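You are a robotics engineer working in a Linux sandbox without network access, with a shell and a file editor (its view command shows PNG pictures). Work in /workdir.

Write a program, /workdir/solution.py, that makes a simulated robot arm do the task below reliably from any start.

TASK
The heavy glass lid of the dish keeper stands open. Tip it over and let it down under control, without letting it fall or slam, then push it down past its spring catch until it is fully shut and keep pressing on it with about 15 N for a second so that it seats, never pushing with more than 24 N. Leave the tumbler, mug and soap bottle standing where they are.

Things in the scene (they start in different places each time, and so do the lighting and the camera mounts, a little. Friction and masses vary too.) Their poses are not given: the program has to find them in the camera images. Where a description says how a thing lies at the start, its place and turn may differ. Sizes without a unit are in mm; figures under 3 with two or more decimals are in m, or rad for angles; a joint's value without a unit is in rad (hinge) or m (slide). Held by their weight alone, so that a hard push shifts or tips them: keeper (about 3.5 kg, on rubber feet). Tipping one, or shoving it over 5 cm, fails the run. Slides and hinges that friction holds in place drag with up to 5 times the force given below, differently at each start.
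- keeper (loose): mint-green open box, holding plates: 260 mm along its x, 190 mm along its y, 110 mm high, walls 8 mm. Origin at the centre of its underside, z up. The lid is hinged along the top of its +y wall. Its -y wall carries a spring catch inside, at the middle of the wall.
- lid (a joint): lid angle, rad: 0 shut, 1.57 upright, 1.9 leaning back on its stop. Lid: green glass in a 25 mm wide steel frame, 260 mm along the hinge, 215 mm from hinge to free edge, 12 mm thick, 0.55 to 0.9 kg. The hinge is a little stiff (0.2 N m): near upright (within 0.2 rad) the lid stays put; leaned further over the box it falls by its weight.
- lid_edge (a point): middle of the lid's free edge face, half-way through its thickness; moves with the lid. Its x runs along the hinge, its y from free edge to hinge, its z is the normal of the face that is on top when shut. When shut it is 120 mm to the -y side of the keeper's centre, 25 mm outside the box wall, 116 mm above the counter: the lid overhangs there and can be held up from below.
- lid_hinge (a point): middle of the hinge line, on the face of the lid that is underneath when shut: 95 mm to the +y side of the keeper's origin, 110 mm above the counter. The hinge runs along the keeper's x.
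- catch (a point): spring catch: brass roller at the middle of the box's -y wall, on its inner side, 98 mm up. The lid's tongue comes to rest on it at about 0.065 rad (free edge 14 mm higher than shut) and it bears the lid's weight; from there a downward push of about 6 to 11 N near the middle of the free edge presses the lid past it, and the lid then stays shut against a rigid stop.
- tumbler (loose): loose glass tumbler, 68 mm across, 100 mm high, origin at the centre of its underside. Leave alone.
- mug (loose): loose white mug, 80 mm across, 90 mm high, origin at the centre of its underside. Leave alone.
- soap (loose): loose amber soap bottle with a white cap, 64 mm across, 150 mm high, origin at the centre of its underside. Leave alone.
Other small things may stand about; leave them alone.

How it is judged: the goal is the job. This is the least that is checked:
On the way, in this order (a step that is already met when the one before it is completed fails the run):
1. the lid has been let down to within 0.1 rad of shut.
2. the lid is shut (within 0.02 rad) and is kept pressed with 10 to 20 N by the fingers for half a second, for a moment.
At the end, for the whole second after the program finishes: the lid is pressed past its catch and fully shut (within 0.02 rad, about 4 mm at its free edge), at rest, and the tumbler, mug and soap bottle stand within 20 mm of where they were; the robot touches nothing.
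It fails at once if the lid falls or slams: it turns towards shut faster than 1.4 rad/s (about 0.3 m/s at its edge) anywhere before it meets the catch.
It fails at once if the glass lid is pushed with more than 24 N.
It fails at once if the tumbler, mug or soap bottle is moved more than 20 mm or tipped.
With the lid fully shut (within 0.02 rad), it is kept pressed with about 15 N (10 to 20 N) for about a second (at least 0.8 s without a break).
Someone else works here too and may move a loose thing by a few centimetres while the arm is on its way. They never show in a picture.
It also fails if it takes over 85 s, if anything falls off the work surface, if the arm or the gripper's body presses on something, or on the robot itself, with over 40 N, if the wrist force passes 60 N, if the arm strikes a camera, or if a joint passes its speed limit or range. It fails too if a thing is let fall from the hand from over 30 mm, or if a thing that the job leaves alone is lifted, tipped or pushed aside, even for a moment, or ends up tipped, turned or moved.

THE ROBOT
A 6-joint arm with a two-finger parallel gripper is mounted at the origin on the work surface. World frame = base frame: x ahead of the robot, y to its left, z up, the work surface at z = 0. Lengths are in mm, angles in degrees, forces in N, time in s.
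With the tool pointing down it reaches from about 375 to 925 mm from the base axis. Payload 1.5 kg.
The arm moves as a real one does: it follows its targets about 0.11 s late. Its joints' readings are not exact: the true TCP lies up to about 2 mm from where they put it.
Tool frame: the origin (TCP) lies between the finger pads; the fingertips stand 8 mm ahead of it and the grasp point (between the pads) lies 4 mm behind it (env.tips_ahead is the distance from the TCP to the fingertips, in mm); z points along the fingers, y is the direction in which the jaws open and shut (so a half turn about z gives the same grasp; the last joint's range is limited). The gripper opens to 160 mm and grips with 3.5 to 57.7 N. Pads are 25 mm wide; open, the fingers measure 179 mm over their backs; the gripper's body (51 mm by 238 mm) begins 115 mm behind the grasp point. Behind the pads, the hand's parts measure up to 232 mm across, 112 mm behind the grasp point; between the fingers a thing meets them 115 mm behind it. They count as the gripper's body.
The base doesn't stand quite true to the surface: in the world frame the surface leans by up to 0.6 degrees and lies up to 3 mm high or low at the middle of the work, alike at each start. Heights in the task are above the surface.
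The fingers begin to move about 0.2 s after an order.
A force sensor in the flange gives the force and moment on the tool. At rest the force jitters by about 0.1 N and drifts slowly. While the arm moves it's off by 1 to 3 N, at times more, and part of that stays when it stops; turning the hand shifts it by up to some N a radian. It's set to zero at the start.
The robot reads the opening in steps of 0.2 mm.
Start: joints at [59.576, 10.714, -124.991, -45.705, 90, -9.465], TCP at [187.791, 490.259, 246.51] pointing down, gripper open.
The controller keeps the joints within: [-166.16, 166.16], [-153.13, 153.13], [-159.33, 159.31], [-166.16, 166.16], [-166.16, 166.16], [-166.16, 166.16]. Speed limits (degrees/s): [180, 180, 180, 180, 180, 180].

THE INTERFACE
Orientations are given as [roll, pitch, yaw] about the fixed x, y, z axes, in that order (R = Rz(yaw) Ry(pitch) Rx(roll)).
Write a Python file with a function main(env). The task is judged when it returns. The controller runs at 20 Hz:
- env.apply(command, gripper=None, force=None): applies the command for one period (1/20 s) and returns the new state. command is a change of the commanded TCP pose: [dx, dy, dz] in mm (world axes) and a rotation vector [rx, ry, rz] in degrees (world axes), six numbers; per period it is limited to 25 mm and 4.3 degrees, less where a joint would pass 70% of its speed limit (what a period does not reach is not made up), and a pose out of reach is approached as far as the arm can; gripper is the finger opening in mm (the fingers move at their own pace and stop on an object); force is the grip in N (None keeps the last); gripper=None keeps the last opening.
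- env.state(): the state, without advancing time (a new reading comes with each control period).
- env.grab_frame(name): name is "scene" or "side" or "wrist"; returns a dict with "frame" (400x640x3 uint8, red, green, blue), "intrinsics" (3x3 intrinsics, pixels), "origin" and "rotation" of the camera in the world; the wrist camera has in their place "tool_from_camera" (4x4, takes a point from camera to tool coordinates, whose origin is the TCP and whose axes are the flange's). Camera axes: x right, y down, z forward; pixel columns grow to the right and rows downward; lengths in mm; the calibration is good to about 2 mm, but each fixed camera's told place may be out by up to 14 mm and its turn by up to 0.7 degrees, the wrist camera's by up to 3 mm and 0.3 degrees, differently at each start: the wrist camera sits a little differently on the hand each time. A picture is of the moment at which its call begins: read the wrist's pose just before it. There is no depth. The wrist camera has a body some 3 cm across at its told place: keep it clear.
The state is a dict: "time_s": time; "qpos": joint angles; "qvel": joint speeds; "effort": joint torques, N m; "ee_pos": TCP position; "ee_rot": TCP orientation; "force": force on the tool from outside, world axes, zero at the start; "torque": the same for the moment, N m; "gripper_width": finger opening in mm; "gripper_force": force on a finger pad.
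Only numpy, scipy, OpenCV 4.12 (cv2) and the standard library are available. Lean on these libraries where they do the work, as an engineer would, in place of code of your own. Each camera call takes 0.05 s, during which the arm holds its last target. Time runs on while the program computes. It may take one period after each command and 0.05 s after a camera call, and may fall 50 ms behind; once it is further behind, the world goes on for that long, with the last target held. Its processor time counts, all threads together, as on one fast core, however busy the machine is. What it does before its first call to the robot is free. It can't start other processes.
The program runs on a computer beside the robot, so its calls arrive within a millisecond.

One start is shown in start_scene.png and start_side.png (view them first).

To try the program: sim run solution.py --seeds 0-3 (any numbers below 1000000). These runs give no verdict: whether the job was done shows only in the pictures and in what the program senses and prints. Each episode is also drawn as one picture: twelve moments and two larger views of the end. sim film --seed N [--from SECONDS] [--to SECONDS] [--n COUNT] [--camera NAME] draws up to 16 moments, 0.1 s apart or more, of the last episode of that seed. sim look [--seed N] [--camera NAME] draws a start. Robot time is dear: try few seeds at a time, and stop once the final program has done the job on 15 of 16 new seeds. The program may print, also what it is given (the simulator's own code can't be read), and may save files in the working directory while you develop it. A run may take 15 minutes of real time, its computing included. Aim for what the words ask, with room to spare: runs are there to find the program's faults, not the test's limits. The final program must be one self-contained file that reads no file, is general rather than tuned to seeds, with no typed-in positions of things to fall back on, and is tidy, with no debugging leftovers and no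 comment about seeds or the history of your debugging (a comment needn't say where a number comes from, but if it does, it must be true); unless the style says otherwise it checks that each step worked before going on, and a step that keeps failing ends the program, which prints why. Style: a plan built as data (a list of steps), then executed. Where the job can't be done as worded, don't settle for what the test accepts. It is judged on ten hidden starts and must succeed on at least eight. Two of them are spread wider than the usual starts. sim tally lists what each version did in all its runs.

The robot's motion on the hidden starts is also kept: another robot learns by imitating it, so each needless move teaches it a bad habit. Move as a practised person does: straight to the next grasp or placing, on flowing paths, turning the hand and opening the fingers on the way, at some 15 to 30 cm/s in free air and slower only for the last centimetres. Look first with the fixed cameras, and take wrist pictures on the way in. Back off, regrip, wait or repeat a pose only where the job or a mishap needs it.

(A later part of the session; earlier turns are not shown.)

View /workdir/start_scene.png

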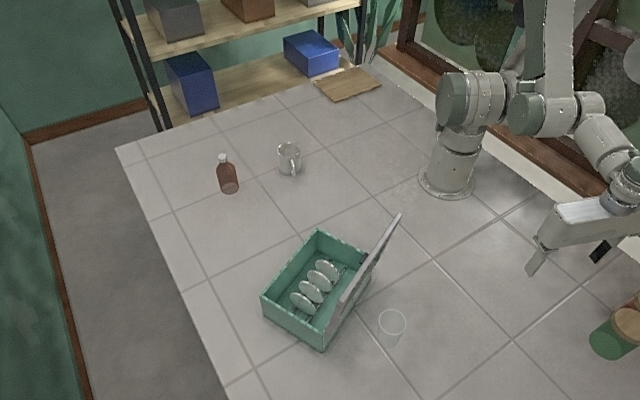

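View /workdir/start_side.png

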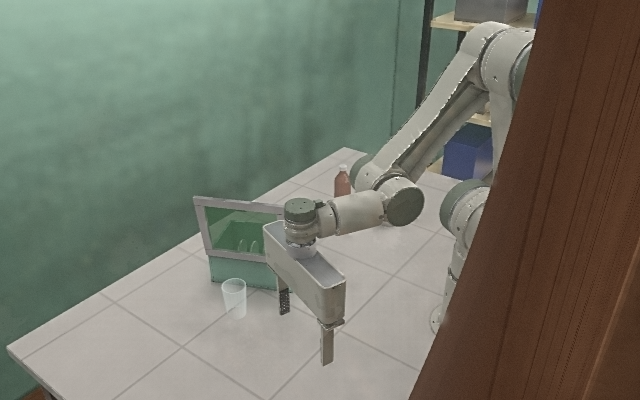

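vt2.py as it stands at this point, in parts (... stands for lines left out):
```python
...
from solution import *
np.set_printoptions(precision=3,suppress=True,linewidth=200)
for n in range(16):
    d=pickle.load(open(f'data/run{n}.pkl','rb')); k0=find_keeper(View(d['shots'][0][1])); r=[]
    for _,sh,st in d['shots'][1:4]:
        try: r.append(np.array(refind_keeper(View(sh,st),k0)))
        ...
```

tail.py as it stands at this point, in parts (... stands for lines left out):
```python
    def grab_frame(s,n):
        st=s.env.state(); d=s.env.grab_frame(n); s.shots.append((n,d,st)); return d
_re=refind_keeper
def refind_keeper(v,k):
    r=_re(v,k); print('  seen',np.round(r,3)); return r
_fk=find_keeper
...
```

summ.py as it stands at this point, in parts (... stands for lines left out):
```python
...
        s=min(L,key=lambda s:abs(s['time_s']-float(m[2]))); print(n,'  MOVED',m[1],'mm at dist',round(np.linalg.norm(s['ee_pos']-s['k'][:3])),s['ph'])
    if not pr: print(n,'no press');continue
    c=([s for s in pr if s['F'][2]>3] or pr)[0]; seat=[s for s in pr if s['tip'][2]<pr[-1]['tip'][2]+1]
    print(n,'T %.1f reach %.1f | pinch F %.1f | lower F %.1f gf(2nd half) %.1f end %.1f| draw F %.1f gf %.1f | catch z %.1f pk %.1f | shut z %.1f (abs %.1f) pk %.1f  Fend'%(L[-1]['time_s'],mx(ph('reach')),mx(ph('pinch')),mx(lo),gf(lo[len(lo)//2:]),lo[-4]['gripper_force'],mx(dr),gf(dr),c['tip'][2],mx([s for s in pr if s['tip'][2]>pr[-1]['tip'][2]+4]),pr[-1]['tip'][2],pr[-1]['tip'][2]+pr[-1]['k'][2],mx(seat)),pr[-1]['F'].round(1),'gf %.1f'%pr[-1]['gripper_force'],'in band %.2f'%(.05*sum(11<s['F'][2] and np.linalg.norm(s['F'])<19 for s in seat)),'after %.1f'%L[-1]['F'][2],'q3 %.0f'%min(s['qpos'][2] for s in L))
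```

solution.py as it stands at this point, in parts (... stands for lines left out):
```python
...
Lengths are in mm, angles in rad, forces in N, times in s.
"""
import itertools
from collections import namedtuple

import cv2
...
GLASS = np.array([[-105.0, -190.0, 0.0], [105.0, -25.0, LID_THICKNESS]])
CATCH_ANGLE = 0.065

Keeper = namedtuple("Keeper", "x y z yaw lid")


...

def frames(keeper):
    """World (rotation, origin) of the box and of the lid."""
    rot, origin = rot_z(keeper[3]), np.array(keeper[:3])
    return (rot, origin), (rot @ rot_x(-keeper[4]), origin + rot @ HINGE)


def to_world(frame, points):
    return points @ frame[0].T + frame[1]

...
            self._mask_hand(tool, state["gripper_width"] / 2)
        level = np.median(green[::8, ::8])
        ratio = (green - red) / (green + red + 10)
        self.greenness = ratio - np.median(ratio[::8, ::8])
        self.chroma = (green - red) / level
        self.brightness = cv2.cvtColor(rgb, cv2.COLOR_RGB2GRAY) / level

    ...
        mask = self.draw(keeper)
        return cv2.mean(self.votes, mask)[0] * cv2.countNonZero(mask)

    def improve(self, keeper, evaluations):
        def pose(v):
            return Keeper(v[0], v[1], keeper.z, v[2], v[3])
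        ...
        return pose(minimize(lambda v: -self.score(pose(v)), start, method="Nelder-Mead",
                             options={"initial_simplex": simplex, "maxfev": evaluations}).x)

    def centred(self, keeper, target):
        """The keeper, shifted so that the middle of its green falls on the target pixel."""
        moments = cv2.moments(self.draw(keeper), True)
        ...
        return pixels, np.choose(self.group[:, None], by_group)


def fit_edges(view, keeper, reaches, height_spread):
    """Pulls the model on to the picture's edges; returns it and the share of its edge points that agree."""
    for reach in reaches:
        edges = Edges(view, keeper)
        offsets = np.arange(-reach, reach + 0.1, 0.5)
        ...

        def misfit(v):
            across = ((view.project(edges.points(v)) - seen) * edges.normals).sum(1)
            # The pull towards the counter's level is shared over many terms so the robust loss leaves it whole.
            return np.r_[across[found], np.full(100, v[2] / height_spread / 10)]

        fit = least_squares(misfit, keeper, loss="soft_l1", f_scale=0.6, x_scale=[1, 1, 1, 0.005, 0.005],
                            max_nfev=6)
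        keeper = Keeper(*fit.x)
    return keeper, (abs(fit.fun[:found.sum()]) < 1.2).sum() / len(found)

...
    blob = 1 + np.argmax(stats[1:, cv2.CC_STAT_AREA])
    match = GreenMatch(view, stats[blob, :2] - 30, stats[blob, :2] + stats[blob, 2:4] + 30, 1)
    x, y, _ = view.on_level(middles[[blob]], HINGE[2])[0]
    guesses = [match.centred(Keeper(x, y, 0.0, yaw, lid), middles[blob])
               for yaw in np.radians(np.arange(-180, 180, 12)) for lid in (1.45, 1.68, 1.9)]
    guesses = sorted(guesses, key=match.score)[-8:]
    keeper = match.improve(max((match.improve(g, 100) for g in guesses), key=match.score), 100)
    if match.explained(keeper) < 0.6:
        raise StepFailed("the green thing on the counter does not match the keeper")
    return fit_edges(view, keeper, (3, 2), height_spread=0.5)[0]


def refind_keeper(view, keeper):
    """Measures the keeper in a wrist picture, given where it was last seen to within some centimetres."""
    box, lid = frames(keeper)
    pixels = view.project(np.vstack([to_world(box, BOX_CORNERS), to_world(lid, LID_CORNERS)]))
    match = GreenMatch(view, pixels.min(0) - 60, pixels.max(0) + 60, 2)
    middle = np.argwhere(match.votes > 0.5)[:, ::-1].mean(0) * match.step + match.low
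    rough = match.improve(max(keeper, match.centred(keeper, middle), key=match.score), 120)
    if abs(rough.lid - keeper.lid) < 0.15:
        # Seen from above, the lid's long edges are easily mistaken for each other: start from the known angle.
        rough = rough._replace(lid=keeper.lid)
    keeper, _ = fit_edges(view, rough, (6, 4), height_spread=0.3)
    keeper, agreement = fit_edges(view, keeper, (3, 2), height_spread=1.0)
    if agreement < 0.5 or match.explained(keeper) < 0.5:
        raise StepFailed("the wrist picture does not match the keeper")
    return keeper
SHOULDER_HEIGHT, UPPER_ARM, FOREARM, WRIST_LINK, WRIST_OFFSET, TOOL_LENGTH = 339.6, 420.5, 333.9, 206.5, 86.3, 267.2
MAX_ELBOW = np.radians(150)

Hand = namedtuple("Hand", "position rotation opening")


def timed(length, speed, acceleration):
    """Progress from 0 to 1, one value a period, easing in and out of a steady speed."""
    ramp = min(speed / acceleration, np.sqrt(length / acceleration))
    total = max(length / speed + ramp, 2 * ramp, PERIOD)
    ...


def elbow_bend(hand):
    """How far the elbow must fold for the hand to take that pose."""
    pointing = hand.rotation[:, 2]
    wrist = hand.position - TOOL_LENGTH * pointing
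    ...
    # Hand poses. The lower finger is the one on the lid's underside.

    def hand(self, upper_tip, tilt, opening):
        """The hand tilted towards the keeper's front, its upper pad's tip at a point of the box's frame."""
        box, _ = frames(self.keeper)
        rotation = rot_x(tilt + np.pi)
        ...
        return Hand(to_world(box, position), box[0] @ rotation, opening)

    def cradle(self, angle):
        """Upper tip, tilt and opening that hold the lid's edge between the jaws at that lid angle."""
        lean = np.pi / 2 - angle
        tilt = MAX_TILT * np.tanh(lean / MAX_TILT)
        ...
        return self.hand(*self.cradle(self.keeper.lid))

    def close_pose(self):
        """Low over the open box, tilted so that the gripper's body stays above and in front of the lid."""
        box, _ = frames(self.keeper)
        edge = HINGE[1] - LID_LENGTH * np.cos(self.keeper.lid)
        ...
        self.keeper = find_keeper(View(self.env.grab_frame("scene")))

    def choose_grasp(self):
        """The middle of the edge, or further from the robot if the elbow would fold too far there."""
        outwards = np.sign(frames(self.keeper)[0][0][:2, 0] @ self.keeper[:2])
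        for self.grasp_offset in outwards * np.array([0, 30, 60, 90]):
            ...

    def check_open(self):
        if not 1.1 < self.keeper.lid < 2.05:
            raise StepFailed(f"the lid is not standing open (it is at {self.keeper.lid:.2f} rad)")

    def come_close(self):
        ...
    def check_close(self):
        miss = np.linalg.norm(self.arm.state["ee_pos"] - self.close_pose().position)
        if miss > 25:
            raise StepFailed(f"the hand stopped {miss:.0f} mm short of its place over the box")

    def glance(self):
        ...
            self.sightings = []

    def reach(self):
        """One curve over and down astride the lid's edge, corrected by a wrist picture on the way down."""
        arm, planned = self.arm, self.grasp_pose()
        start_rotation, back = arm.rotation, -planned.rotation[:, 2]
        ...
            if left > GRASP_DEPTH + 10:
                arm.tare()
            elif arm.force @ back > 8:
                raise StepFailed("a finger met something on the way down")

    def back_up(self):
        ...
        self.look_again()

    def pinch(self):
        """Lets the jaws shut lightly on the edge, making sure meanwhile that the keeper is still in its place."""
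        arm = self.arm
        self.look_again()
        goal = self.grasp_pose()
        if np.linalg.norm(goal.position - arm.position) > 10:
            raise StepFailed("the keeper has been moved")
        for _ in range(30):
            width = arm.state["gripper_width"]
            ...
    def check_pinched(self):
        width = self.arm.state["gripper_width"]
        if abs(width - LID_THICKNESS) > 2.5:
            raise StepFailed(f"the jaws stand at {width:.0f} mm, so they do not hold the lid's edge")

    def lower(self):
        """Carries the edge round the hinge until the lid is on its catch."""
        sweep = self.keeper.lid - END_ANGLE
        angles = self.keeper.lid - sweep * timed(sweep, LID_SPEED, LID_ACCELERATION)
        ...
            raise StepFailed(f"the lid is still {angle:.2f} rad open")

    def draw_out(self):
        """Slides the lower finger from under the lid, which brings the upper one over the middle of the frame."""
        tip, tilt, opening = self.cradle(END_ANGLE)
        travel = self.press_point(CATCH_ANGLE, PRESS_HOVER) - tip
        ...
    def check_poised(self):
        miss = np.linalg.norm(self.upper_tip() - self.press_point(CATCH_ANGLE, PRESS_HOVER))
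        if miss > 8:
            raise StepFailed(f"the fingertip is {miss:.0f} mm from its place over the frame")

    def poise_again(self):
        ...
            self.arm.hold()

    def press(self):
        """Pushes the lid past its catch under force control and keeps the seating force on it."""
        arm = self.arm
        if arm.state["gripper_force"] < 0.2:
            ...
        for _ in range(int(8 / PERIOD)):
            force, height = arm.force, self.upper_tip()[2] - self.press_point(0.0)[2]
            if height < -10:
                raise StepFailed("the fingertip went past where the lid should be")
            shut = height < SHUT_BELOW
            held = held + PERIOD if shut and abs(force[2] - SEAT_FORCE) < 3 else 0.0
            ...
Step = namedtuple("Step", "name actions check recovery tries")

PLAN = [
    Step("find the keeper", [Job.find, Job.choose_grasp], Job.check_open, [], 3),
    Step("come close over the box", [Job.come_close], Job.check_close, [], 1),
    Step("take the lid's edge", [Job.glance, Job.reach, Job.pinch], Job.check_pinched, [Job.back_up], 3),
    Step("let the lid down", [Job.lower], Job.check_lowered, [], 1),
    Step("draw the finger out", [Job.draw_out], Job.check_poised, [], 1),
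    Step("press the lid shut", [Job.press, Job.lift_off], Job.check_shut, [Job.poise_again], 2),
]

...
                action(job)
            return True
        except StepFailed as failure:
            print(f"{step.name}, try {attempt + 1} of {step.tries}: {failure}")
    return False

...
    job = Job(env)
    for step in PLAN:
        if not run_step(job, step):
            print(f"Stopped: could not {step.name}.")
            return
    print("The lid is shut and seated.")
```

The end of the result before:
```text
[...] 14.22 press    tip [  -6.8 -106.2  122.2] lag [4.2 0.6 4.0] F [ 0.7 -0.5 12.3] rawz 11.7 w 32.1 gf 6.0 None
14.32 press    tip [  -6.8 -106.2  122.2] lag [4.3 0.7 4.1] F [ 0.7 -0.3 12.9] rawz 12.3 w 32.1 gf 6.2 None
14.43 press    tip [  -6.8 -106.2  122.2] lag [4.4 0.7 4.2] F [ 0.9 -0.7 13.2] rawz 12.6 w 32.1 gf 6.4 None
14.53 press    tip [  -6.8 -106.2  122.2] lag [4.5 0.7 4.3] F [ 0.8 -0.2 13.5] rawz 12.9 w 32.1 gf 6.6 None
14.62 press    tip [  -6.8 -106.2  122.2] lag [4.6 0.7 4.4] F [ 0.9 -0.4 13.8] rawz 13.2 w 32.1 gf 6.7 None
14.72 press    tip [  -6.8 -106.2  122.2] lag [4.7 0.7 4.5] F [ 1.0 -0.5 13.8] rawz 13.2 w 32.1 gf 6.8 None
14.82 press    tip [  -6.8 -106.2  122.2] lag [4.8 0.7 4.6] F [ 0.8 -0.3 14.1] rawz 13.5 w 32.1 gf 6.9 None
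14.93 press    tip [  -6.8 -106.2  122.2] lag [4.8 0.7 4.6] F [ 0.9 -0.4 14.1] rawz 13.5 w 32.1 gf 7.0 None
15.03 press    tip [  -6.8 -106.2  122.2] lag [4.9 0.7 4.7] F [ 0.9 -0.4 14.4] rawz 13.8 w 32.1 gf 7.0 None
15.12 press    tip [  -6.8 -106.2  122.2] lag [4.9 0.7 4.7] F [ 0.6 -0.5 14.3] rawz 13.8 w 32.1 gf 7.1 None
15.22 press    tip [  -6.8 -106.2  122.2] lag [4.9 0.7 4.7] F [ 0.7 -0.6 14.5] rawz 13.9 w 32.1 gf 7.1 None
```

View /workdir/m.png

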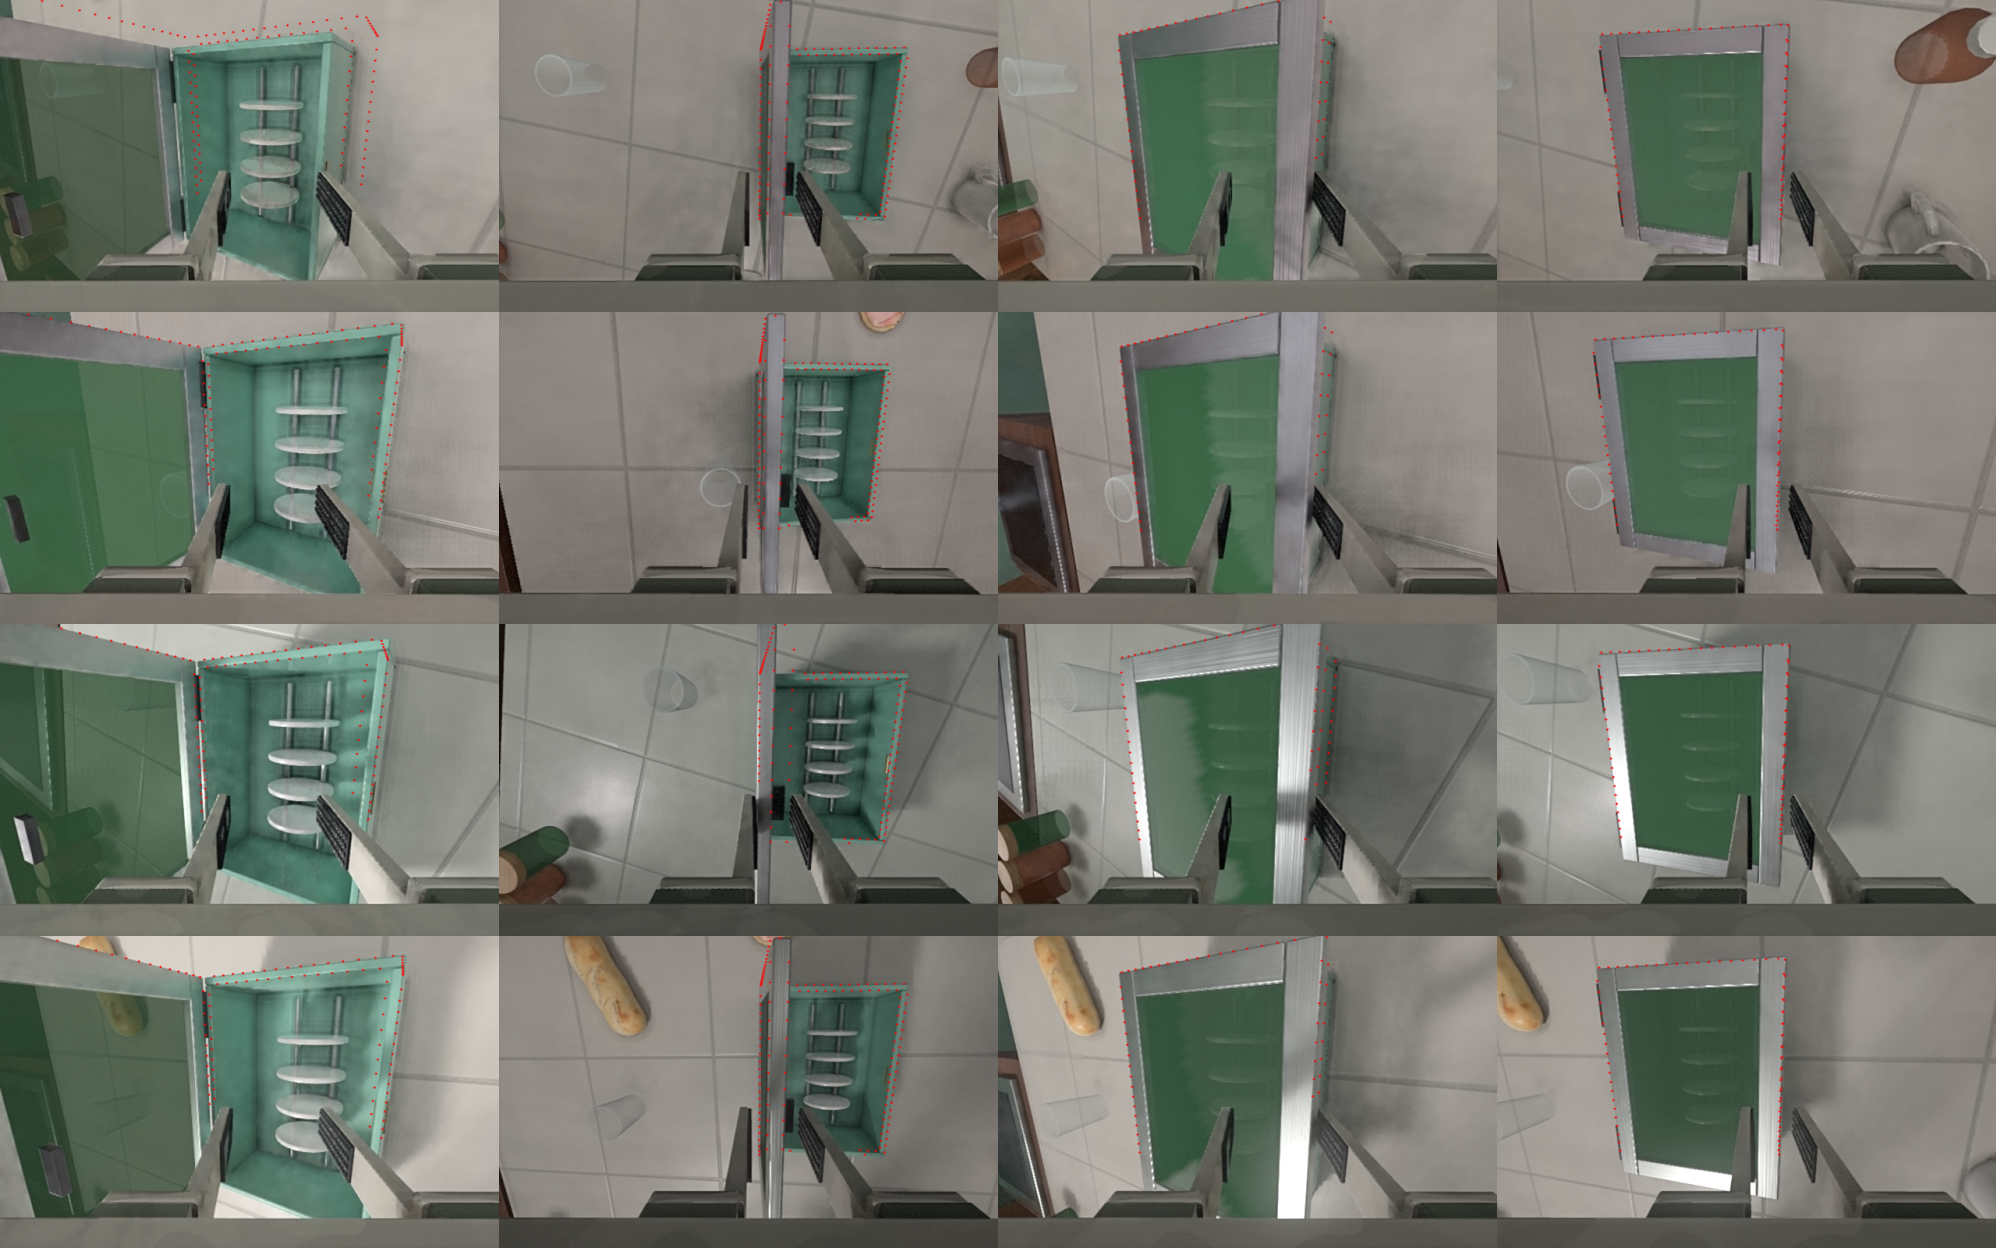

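```bash
cd /workdir; python3 - <<'E'
def rep(a,b):
    global s
    assert s.count(a)==1,a
    s=s.replace(a,b)
def between(a,b,new):
    global s
    i=s.index(a);j=s.index(b,i);s=s[:i]+new+s[j:]
s=open('part1.py').read()
rep('"x y z yaw lid"','"x y yaw lid"')
between("    rot, origin = rot_z(keeper[3])","def to_world",'''    x, y, yaw, lid = keeper
    rot, origin = rot_z(yaw), np.array([x, y, 0.0])
    return (rot, origin), (rot @ rot_x(-lid), origin + rot @ HINGE)


''')
rep("        self.greenness = ratio - np.median(ratio[::8, ::8])\n","        sparse = ratio[::8, ::8]\n        self.greenness = ratio - np.median(sparse[abs(sparse) < 0.08])  # relative to the greys in the picture\n")
between("    def improve(","    def centred",'''    def improve(self, keeper, evaluations, lid_known=False):
        free = 3 if lid_known else 4

        def pose(v):
            return Keeper(*v, *keeper[free:])

        simplex = np.array(keeper[:free]) + np.vstack([np.zeros(free), np.diag([14, 14, 0.08, 0.08][:free])])
        return pose(minimize(lambda v: -self.score(pose(v)), simplex[0], method="Nelder-Mead",
                             options={"initial_simplex": simplex, "maxfev": evaluations}).x)

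''')
rep('''def fit_edges(view, keeper, reaches, height_spread):
    """Pulls the model on to the picture's edges; returns it and the share of its edge points that agree."""
''','''def fit_edges(view, keeper, reaches, lid_weight=0.0):
    """Pulls the model on to the picture's edges; returns it and the share of its edge points that agree.

    Each reach is one pass's search distance in pixels. lid_weight (pixels per rad) holds the lid's angle.
    """
    lid = keeper.lid
''')
between("            # The pull towards the counter","        keeper = Keeper(*fit.x)",'''            return np.r_[across[found], np.full(40, lid_weight * (v[3] - lid))]

        fit = least_squares(misfit, keeper, loss="soft_l1", f_scale=0.6, x_scale=[1, 1, 0.005, 0.005], max_nfev=6)
''')
rep("Keeper(x, y, 0.0, yaw, lid)","Keeper(x, y, yaw, lid)")
rep("(3, 2), height_spread=0.5)[0]","(3, 2))[0]")
rep("def refind_keeper(view, keeper):","def refind_keeper(view, keeper, lid_known):")
between("    rough = match.improve(","    if agreement < 0.5",'''    keeper = match.improve(max(keeper, match.centred(keeper, middle), key=match.score), 100, lid_known)
    keeper, agreement = fit_edges(view, keeper, (6, 4, 3, 2), lid_weight=50.0)
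''')
rep("match.explained(keeper) < 0.5","match.explained(keeper) < 0.3")
open('part1.py','w').write(s)
E
cat > part2.py <<'E'


# ---------------------------------------------------------------- the arm

UP = np.array([0.0, 0.0, 1.0])
PERIOD = 0.05
FINGER_LEAD = 3  # periods by which finger orders go ahead of the arm's, because the fingers start later
START_TARGET = np.array([187.791, 490.259, 246.51]), rot_z(np.radians(69.041)) @ rot_x(np.pi)
SHOULDER_HEIGHT, UPPER_ARM, FOREARM = 339.6, 420.5, 333.9
WRIST_LINK, WRIST_OFFSET, TOOL_LENGTH = 206.5, 86.3, 267.2
MAX_ELBOW = np.radians(150)

CRUISE_SPEED, LANDING_SPEED, ACCELERATION = 280.0, 90.0, 500.0
CROSSING_HEIGHT = 374.0  # of the TCP, to pass over the standing lid

Hand = namedtuple("Hand", "position rotation opening")


def timed(length, speed, acceleration):
    """Progress from 0 to 1, one value a period, easing in and out of a steady speed."""
    ramp = min(speed / acceleration, np.sqrt(length / acceleration))
    total = max(length / speed + ramp, 2 * ramp, 2 * PERIOD)
    t = np.linspace(0, total, int(np.ceil(total / PERIOD)) + 1)
    rate = smoothstep(t / ramp) * smoothstep((total - t) / ramp)
    progress = np.cumsum(rate[1:] + rate[:-1])
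    return progress / progress[-1]


def turn_between(a, b, share):
    return Rotation.from_rotvec(share * Rotation.from_matrix(b @ a.T).as_rotvec()).as_matrix() @ a


class Arch:
    """A rounded path up, across at the crossing height and down on to the goal."""

    def __init__(self, start, goal):
        above_start, above_goal = np.r_[start[:2], CROSSING_HEIGHT], np.r_[goal[:2], CROSSING_HEIGHT]
        across = above_goal - above_start
        rounding = min(150 / max(np.linalg.norm(across), 1), 0.6)
        controls = np.array([start, above_start + 0.1 * across, above_goal - rounding * across, above_goal, goal])
        self.points = BSpline([0, 0, 0, 1, 2, 3, 3, 3], controls, 2)(np.linspace(0, 3, 300))
        self.along = np.r_[0, np.cumsum(np.linalg.norm(np.diff(self.points, axis=0), axis=1))]
        self.length = self.along[-1]

    def at(self, distance):
        return np.array([np.interp(distance, self.along, axis) for axis in self.points.T])


def elbow_bend(hand):
    """How far the elbow must fold for the hand to take that pose."""
    pointing = hand.rotation[:, 2]
    wrist = hand.position - TOOL_LENGTH * pointing
    plane = rot_z(np.arctan2(wrist[1], wrist[0]) - np.arcsin(min(WRIST_OFFSET / np.hypot(*wrist[:2]), 1)))
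    link = np.cross(pointing, plane[:, 1])
    out, _, up = (wrist - WRIST_LINK * link / np.linalg.norm(link)) @ plane
    span = np.hypot(out, up - SHOULDER_HEIGHT)
    return np.arccos(np.clip((span ** 2 - UPPER_ARM ** 2 - FOREARM ** 2) / (2 * UPPER_ARM * FOREARM), -1, 1))


class Arm:
    """Turns absolute hand targets into the controller's increments and keeps the states that come back."""

    def __init__(self, env):
        self.env = env
        self.position, self.rotation = START_TARGET
        self.states = [env.state()]
        self.zero = np.zeros(3)

    @property
    def state(self):
        return self.states[-1]

    @property
    def force(self):
        return self.state["force"] - self.zero

    def tare(self):
        self.zero = np.mean([state["force"] for state in self.states[-3:]], axis=0)

    def step(self, position, rotation, opening=None, grip=None):
        move = position - self.position
        move *= min(1.0, 20.0 / max(np.linalg.norm(move), 1e-9))
        turn = Rotation.from_matrix(rotation @ self.rotation.T).as_rotvec(degrees=True)
        turn *= min(1.0, 4.0 / max(np.linalg.norm(turn), 1e-9))
        self.states.append(self.env.apply(np.r_[move, turn], gripper=opening, force=grip))
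        self.position = self.position + move
        self.rotation = Rotation.from_rotvec(turn, degrees=True).as_matrix() @ self.rotation

    def hold(self, periods, opening=None, grip=None):
        for _ in range(periods):
            self.step(self.position, self.rotation, opening, grip)

    def move(self, position, rotation, speed):
        start, start_rotation = self.position, self.rotation
        for share in timed(max(np.linalg.norm(position - start), 5), speed, ACCELERATION):
            self.step(start + (position - start) * share, turn_between(start_rotation, rotation, share))

    def follow(self, hands, grip, force_limit):
        """Runs through hand poses, one a period, and stops if the hand meets too much force."""
        for i, hand in enumerate(hands):
            self.step(hand.position, hand.rotation, hands[min(i + FINGER_LEAD, len(hands) - 1)].opening, grip)
            if np.linalg.norm(self.force) > force_limit:
                raise StepFailed(f"the hand met {np.linalg.norm(self.force):.0f} N")

    def wrist_view(self):
        state = self.env.state()
        return View(self.env.grab_frame("wrist"), state)


# ---------------------------------------------------------------- the job

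CLOSE_HEIGHT, CLOSE_GAP = 175.0, 122.0  # the TCP over the box: its height, and how far in front of the lid's edge
LAST_LOOK = 55.0                        # path left to the grasp when the last picture on the way is taken
APPROACH_OPENING, PINCH_OPENING = 70.0, 8.0
GRASP_DEPTH, FINAL_DEPTH = 28.0, 23.0   # length of lower finger past the lid's edge, first and last
MAX_TILT = np.radians(30)               # keeps the gripper's body higher than the soap bottle
LID_SPEED, LID_ACCELERATION = 0.5, 0.9
END_ANGLE = 0.05                        # the arc ends a little below the catch, which takes the lid off the finger
PLAY = 4.0                              # of the lid between the jaws at the end of the arc
TOUCH_OFFSET = 2.0                      # the fingers meet the lid this much higher than its nominal height
PRESS_TILT, PRESS_OPENING = np.radians(15), 32.0
PRESS_INSET, PRESS_HOVER = 15.0, 10.0   # the fingertip's distance from the free edge, and above the lid at first
LIGHT_GRIP, FIRM_GRIP = 5.0, 25.0
CATCH_FORCE, SEAT_FORCE, SEAT_TIME = 18.0, 15.0, 1.1


class Job:
    """The actions and checks that the plan is made of. Each raises StepFailed if it cannot go on.

    The lower finger is the one on the lid's underside, the upper finger the one on its top.
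    """

    def __init__(self, env):
        self.env, self.arm = env, Arm(env)
        self.keeper = None
        self.sightings = []
        self.grasp_offset = 0.0
        self.carry_load = self.seat_height = self.release_height = None

    # Poses

    def hand(self, upper_tip, tilt, opening):
        """The hand tilted towards the keeper's front, its upper pad's tip at a point of the box's frame."""
        box, _ = frames(self.keeper)
        rotation = rot_x(tilt + np.pi)
        position = upper_tip + TOUCH_OFFSET * UP + rotation @ [0, opening / 2, -self.env.tips_ahead]
        return Hand(to_world(box, position), box[0] @ rotation, opening)

    def upper_tip(self, state):
        """Where the upper pad's tip is, in the box's frame."""
        tip = to_world(tool_frame(state), np.array([0, -state["gripper_width"] / 2, self.env.tips_ahead]))
        return to_local(frames(self.keeper)[0], tip) - TOUCH_OFFSET * UP

    def tip_height(self, state):
        """The upper tip's height above the top of the shut lid."""
        return self.upper_tip(state)[2] - HINGE[2] - LID_THICKNESS

    def cradle(self, angle):
        """Upper tip, tilt and opening that hold the lid's edge between the jaws at that lid angle."""
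        lean = np.pi / 2 - angle
        tilt = MAX_TILT * np.tanh(lean / MAX_TILT)
        slant = lean - tilt
        progress = np.clip(slant / (np.pi / 2 - END_ANGLE - MAX_TILT), 0, 1)
        # The depth shrinks on the way, so the edge slides off the pad's slope rather than wedging into it.
        depth = GRASP_DEPTH + (FINAL_DEPTH - GRASP_DEPTH) * progress
        opening = (LID_THICKNESS + PLAY * np.sqrt(progress) + depth * np.sin(abs(slant))) / np.cos(slant)
        edge = HINGE + rot_x(-angle) @ [self.grasp_offset, -LID_LENGTH, 0]
        return edge + rot_x(tilt) @ [0, opening, -depth], tilt, opening

    def grasp_pose(self):
        return self.hand(*self.cradle(self.keeper.lid))

    def close_pose(self):
        """Low over the open box, tilted so that the gripper's body stays above and in front of the lid."""
        box, _ = frames(self.keeper)
        edge = HINGE[1] - LID_LENGTH * np.cos(self.keeper.lid)
        position = np.array([self.grasp_offset / 2, min(edge - CLOSE_GAP, 0), CLOSE_HEIGHT])
        return Hand(to_world(box, position), box[0] @ rot_x(MAX_TILT + np.pi), APPROACH_OPENING)

    @staticmethod
    def hover_point():
        """Over the frame at the middle of the free edge, with the lid on its catch."""
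        return HINGE + rot_x(-CATCH_ANGLE) @ [0, PRESS_INSET - LID_LENGTH, LID_THICKNESS + PRESS_HOVER]

    # Looking

    def find(self):
        self.keeper = find_keeper(View(self.env.grab_frame("scene")))

    def check_open(self):
        if not 1.1 < self.keeper.lid < 2.05:
            raise StepFailed(f"the lid is not standing open (it is at {self.keeper.lid:.2f} rad)")

    def glance(self):
        """A rough fix from wherever the hand is. It may come to nothing, because a better look follows."""
        with suppress(StepFailed):
            seen = refind_keeper(self.arm.wrist_view(), self.keeper, lid_known=True)
            self.keeper = seen._replace(lid=self.keeper.lid)

    def measure(self, lid_known=True):
        """Updates the keeper from above, averaging with earlier sightings unless it has been moved."""
        seen = refind_keeper(self.arm.wrist_view(), self.keeper, lid_known)
        if np.any(abs(np.subtract(seen, self.keeper)) > [5, 5, 0.04, 0.04]):
            self.sightings = []
        self.sightings.append(seen)
        self.keeper = Keeper(*np.mean(self.sightings, axis=0))

    # Taking the lid

    def choose_grasp(self):
        """The middle of the edge, or further from the robot if the elbow would fold too far there."""
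        outwards = np.sign(self.keeper.x * np.cos(self.keeper.yaw) + self.keeper.y * np.sin(self.keeper.yaw))
        for offset in (0, 30, 60, 90):
            self.grasp_offset = outwards * offset
            if elbow_bend(self.hand(*self.cradle(END_ANGLE))) < MAX_ELBOW:
                return

    def come_close(self):
        arm, goal = self.arm, self.close_pose()
        path = Arch(arm.position, goal.position)
        distances = path.length * timed(path.length, CRUISE_SPEED, 1.4 * ACCELERATION)
        arm.follow([Hand(path.at(d), turn_between(arm.rotation, goal.rotation, smoothstep(d / (path.length - 50))),
                         goal.opening) for d in distances], LIGHT_GRIP, 15)

    def check_close(self):
        miss = np.linalg.norm(self.arm.state["ee_pos"] - self.close_pose().position)
        if miss > 25:
            raise StepFailed(f"the hand stopped {miss:.0f} mm short of its place over the box")

    def reach(self):
        """One curve over and down astride the lid's edge, corrected by a wrist picture on the way down."""
        arm, planned = self.arm, self.grasp_pose()
        path, start_rotation, goal_rotation = Arch(arm.position, planned.position), arm.rotation, planned.rotation
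        left, speed, looked = path.length, 0.0, False
        shift, shift_rate = np.zeros(3), np.zeros(3)
        while True:
            if not looked and left < LAST_LOOK:
                self.measure()
                looked = True
            goal = self.grasp_pose()
            pending = goal.position - planned.position - shift
            astray = np.linalg.norm(pending)
            if left < 0.2 and astray < 1.5:
                return
            shift_rate += 0.45 * (4.5 * pending - shift_rate)
            shift += shift_rate * PERIOD
            goal_rotation = turn_between(goal_rotation, goal.rotation, 0.25)
            landing = LANDING_SPEED * (1 - 0.9 * smoothstep((astray - 6) / 14))
            speed = min(speed + ACCELERATION * PERIOD, CRUISE_SPEED,
                        landing + 2.0 * max(left - LAST_LOOK, 0), np.sqrt(0.7 * ACCELERATION * left))
            left = max(left - speed * PERIOD, 0)
            done = path.length - left
            turned = smoothstep(done / max(path.length - LAST_LOOK, path.length / 2))
            astride = left < GRASP_DEPTH - 4 and astray < 5
            arm.step(path.at(done) + shift, turn_between(start_rotation, goal_rotation, turned),
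                     PINCH_OPENING if astride else APPROACH_OPENING, LIGHT_GRIP)
            if left > GRASP_DEPTH + 10:
                arm.tare()
            elif arm.force[2] > 8:
                raise StepFailed("a finger met something on the way down")

    def pinch(self):
        """Lets the jaws shut lightly on the edge, making sure meanwhile that the keeper is still in its place."""
        arm = self.arm
        with suppress(StepFailed):
            self.measure()
        goal = self.grasp_pose()
        if np.linalg.norm(goal.position - arm.position) > 10:
            raise StepFailed("the keeper has been moved")
        for _ in range(30):
            width = arm.state["gripper_width"]
            arm.step((arm.position + goal.position) / 2, turn_between(arm.rotation, goal.rotation, 0.5),
                     PINCH_OPENING, LIGHT_GRIP)
            if width < LID_THICKNESS + 3 and width - arm.state["gripper_width"] < 1:
                return

    def check_pinched(self):
        width = self.arm.state["gripper_width"]
        if abs(width - LID_THICKNESS) > 2.5:
            raise StepFailed(f"the jaws stand at {width:.0f} mm, so they do not hold the lid's edge")

    def back_up(self):
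        """Opens the jaws, lifts them clear of the standing lid and measures it afresh."""
        arm = self.arm
        arm.hold(2 * FINGER_LEAD, APPROACH_OPENING)
        arm.move(np.r_[arm.position[:2], CROSSING_HEIGHT], arm.rotation, 150)
        self.measure(lid_known=False)

    # Letting it down

    def lower(self):
        """Carries the edge round the hinge until the lid is on its catch."""
        sweep = self.keeper.lid - END_ANGLE
        angles = self.keeper.lid - sweep * timed(sweep, LID_SPEED, LID_ACCELERATION)
        self.arm.follow([self.hand(*self.cradle(a)) for a in angles], LIGHT_GRIP, 20)
        self.carry_load = max(state["gripper_force"] for state in self.arm.states[-len(angles) // 2:])

    def check_carried(self):
        if self.carry_load < 0.05:
            raise StepFailed("the fingers did not feel the lid on the way down, so it has slipped out")

    def draw_out(self):
        """Slides the lower finger from under the lid, which brings the upper one over the middle of the frame."""
        tip, tilt, opening = self.cradle(END_ANGLE)
        travel = self.hover_point() - tip
        hands = []
        for share in timed(np.linalg.norm(travel), 70, 300):
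            # The upper tip rises early, to clear the step from the glass up to the frame.
            early, late = 1 - (1 - min(share / 0.8, 1)) ** 1.5, smoothstep((share - 0.2) / 0.8)
            hands.append(self.hand(tip + travel * [late, share, early], tilt + (PRESS_TILT - tilt) * late,
                                   opening + (PRESS_OPENING - opening) * late))
        self.arm.follow(hands, LIGHT_GRIP, 20)
        self.arm.hold(3, grip=FIRM_GRIP)

    def check_poised(self):
        miss = np.linalg.norm(self.upper_tip(self.arm.state) - self.hover_point())
        if miss > 8:
            raise StepFailed(f"the fingertip is {miss:.0f} mm from its place over the frame")

    # Pressing it shut

    def poise_again(self):
        goal = self.hand(self.hover_point(), PRESS_TILT, PRESS_OPENING)
        self.arm.move(goal.position, goal.rotation, 80)
        self.arm.hold(5)

    def press(self):
        """Pushes the lid past its catch under force control and keeps the seating force on it."""
        arm = self.arm
        if arm.state["gripper_force"] < 0.2:
            arm.tare()
        inwards = -np.r_[arm.position[:2], 0] / np.hypot(*arm.position[:2])
        past_catch, held = 3.0, 0.0
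        for _ in range(int(8 / PERIOD)):
            push, height = arm.force[2], self.tip_height(arm.state)
            if height < -8:
                raise StepFailed("the fingertip went past where the lid should be")
            if push > 5 and height < 18:
                past_catch = max(past_catch, height - 7)  # half of the way from the catch to shut
            if height > past_catch:
                velocity = np.clip(CATCH_FORCE - push, -10, 13) * (2 if height > 20 else 1) * -UP
            else:
                held = held + PERIOD if abs(push - SEAT_FORCE) < 2.5 else 0.0
                if held > SEAT_TIME:
                    self.seat_height = height
                    return
                # The loaded wrist gives outwards; drawing in as much as down keeps the push square to the lid.
                velocity = np.clip(0.7 * (SEAT_FORCE - push), -10, 9) * (inwards - UP)
            arm.step(arm.position + velocity * PERIOD, arm.rotation)
        raise StepFailed(f"the lid did not seat: {push:.0f} N on it, {height:.0f} mm above shut")

    def lift_off(self):
        arm, first = self.arm, len(self.arm.states)
        arm.move(arm.position + 60 * UP, arm.rotation, 160)
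        arm.hold(2)
        self.release_height = max((self.tip_height(s) for s in arm.states[first:] if s["gripper_force"] > 0.2),
                                  default=self.seat_height)

    def check_shut(self):
        if self.seat_height > 5:
            raise StepFailed(f"the lid stopped {self.seat_height:.0f} mm above shut")
        if self.release_height > self.seat_height + 5:
            raise StepFailed("the lid came up again with the finger")


# ---------------------------------------------------------------- the plan

Step = namedtuple("Step", "name actions check tries recovery", defaults=(1, []))

PLAN = [
    Step("find the keeper", [Job.find, Job.choose_grasp], Job.check_open, tries=3),
    Step("come close over the box", [Job.come_close], Job.check_close),
    Step("take the lid's edge", [Job.glance, Job.reach, Job.pinch], Job.check_pinched, 3, [Job.back_up]),
    Step("let the lid down", [Job.lower], Job.check_carried),
    Step("draw the finger out", [Job.draw_out], Job.check_poised),
    Step("press the lid shut", [Job.press, Job.lift_off], Job.check_shut, 2, [Job.poise_again]),
]


def run_step(job, step):
    for attempt in range(step.tries):
        try:
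            for action in (step.recovery if attempt else []) + step.actions + [step.check]:
                action(job)
            return True
        except StepFailed as failure:
            print(f"{step.name}, try {attempt + 1} of {step.tries}: {failure}")
    return False


def main(env):
    job = Job(env)
    for step in PLAN:
        if not run_step(job, step):
            print(f"Stopped: could not {step.name}.")
            return
    print("The lid is shut and seated.")
E
sed -i 's/^from collections import namedtuple/&\nfrom contextlib import suppress/' part1.py
cat part1.py part2.py > solution.py
sed -i 's/def refind_keeper(v,k):/def refind_keeper(v,k,lid_known):/; s/_re(v,k)/_re(v,k,lid_known)/' tail.py
sed -i "s/s\['k'\]\[:3\]/[*s['k'][:2],0]/; s/pr\[-1\]\['tip'\]\[2\]+pr\[-1\]\['k'\]\[2\]/pr[-1]['tip'][2]/" summ.py
cat > vt2.py <<'E'
import pickle,time
import solution as S
from solution import *
np.set_printoptions(precision=3,suppress=True,linewidth=200)
rng=np.random.default_rng(0)
ex=GreenMatch.explained; last=[0,0]
def e2(s,k): last[0]=ex(s,k); return last[0]
GreenMatch.explained=e2
fe=S.fit_edges
def f2(*a,**k): r=fe(*a,**k); last[1]=r[1]; return r
S.fit_edges=f2
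for n in range(16):
    d=pickle.load(open(f'data/run{n}.pkl','rb')); k0=find_keeper(View(d['shots'][0][1])); r=[];q=[];bad=0
    for _,sh,st in d['shots'][1:4]:
        v=View(sh,st)
        try:
            t=time.time(); k=refind_keeper(v,k0,True); t=time.time()-t; r.append(np.array(k)); q+=list(last)
        except StepFailed as e: print(e); continue
        for _ in range(4):
            a=rng.uniform(0,6.3)
            try: bad+=abs(np.subtract(refind_keeper(v,k._replace(x=k.x+55*np.cos(a),y=k.y+55*np.sin(a),yaw=k.yaw+rng.normal()*.08,lid=k0.lid),True),k))[:2].max()>3
            except StepFailed: bad+=100
    r=np.array(r); print(n,round(k0.lid,3),r[:,3],'y',((r[:,:2]-r[1:,:2].mean(0))@rot_z(k0.yaw)[:2,1]).round(1),np.round(q,2),bad,round(t,3))
E
python3 vt2.py
```

```text
0 1.7 [1.694 1.694 1.694] y [ 0.7  0.1 -0.1] [0.92 0.89 0.92 0.88 0.93 0.9 ] 100 0.032
1 1.516 [1.523 1.53  1.525] y [ 0.9  0.1 -0.1] [0.96 0.99 0.93 0.63 0.93 0.67] 0 0.029
2 1.626 [1.623 1.629 1.63 ] y [-0.7 -0.1  0.1] [0.96 0.96 0.94 0.87 0.94 0.91] 100 0.025
3 1.463 [1.462 1.463 1.469] y [15.6  0.8 -0.8] [0.91 0.57 0.95 0.81 0.95 0.9 ] 103 0.034
4 1.622 [1.616 1.622 1.622] y [ 1.1  0.1 -0.1] [0.94 0.95 0.95 0.95 0.95 0.93] 0 0.024
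5 1.464 [1.449 1.454 1.454] y [ 0.7 -0.   0. ] [0.94 0.89 0.93 0.95 0.92 0.92] 100 0.026
6 1.746 [1.743 1.746 1.746] y [ 0.9  0.1 -0.1] [0.87 0.99 0.83 0.9  0.81 0.9 ] 0 0.035
7 1.531 [1.525 1.534 1.534] y [ 1.3  0.1 -0.1] [0.97 0.88 0.93 0.87 0.94 0.91] 200 0.03
8 1.719 [1.718 1.705 1.714] y [ 0.4  0.8 -0.8] [0.94 0.85 0.98 0.84 0.96 0.86] 0 0.035
9 1.656 [1.655 1.664 1.662] y [-0.4 -0.2  0.2] [0.97 0.98 0.91 0.82 0.91 0.87] 0 0.042
10 1.594 [1.587 1.594 1.596] y [ 0.8  0.3 -0.3] [0.94 0.98 0.91 0.94 0.91 0.86] 0 0.024
11 1.493 [1.487 1.49  1.489] y [-1.8 -0.3  0.3] [0.95 0.83 0.93 0.86 0.94 0.86] 0 0.046
12 1.548 [1.547 1.539 1.54 ] y [ 5.9  0.7 -0.7] [0.9  0.71 0.93 0.91 0.89 0.87] 0 0.037
13 1.468 [1.469 1.463 1.469] y [ 1.9  0.2 -0.2] [0.91 0.86 0.94 0.9  0.94 0.91] 1 0.037
14 1.626 [1.627 1.635 1.629] y [ 1.5 -0.2  0.2] [0.95 0.91 0.91 0.86 0.9  0.83] 100 0.035
15 1.611 [1.605 1.611 1.615] y [-1.8  0.1 -0.1] [0.93 0.96 0.9  0.92 0.91 0.89] 0 0.036
```

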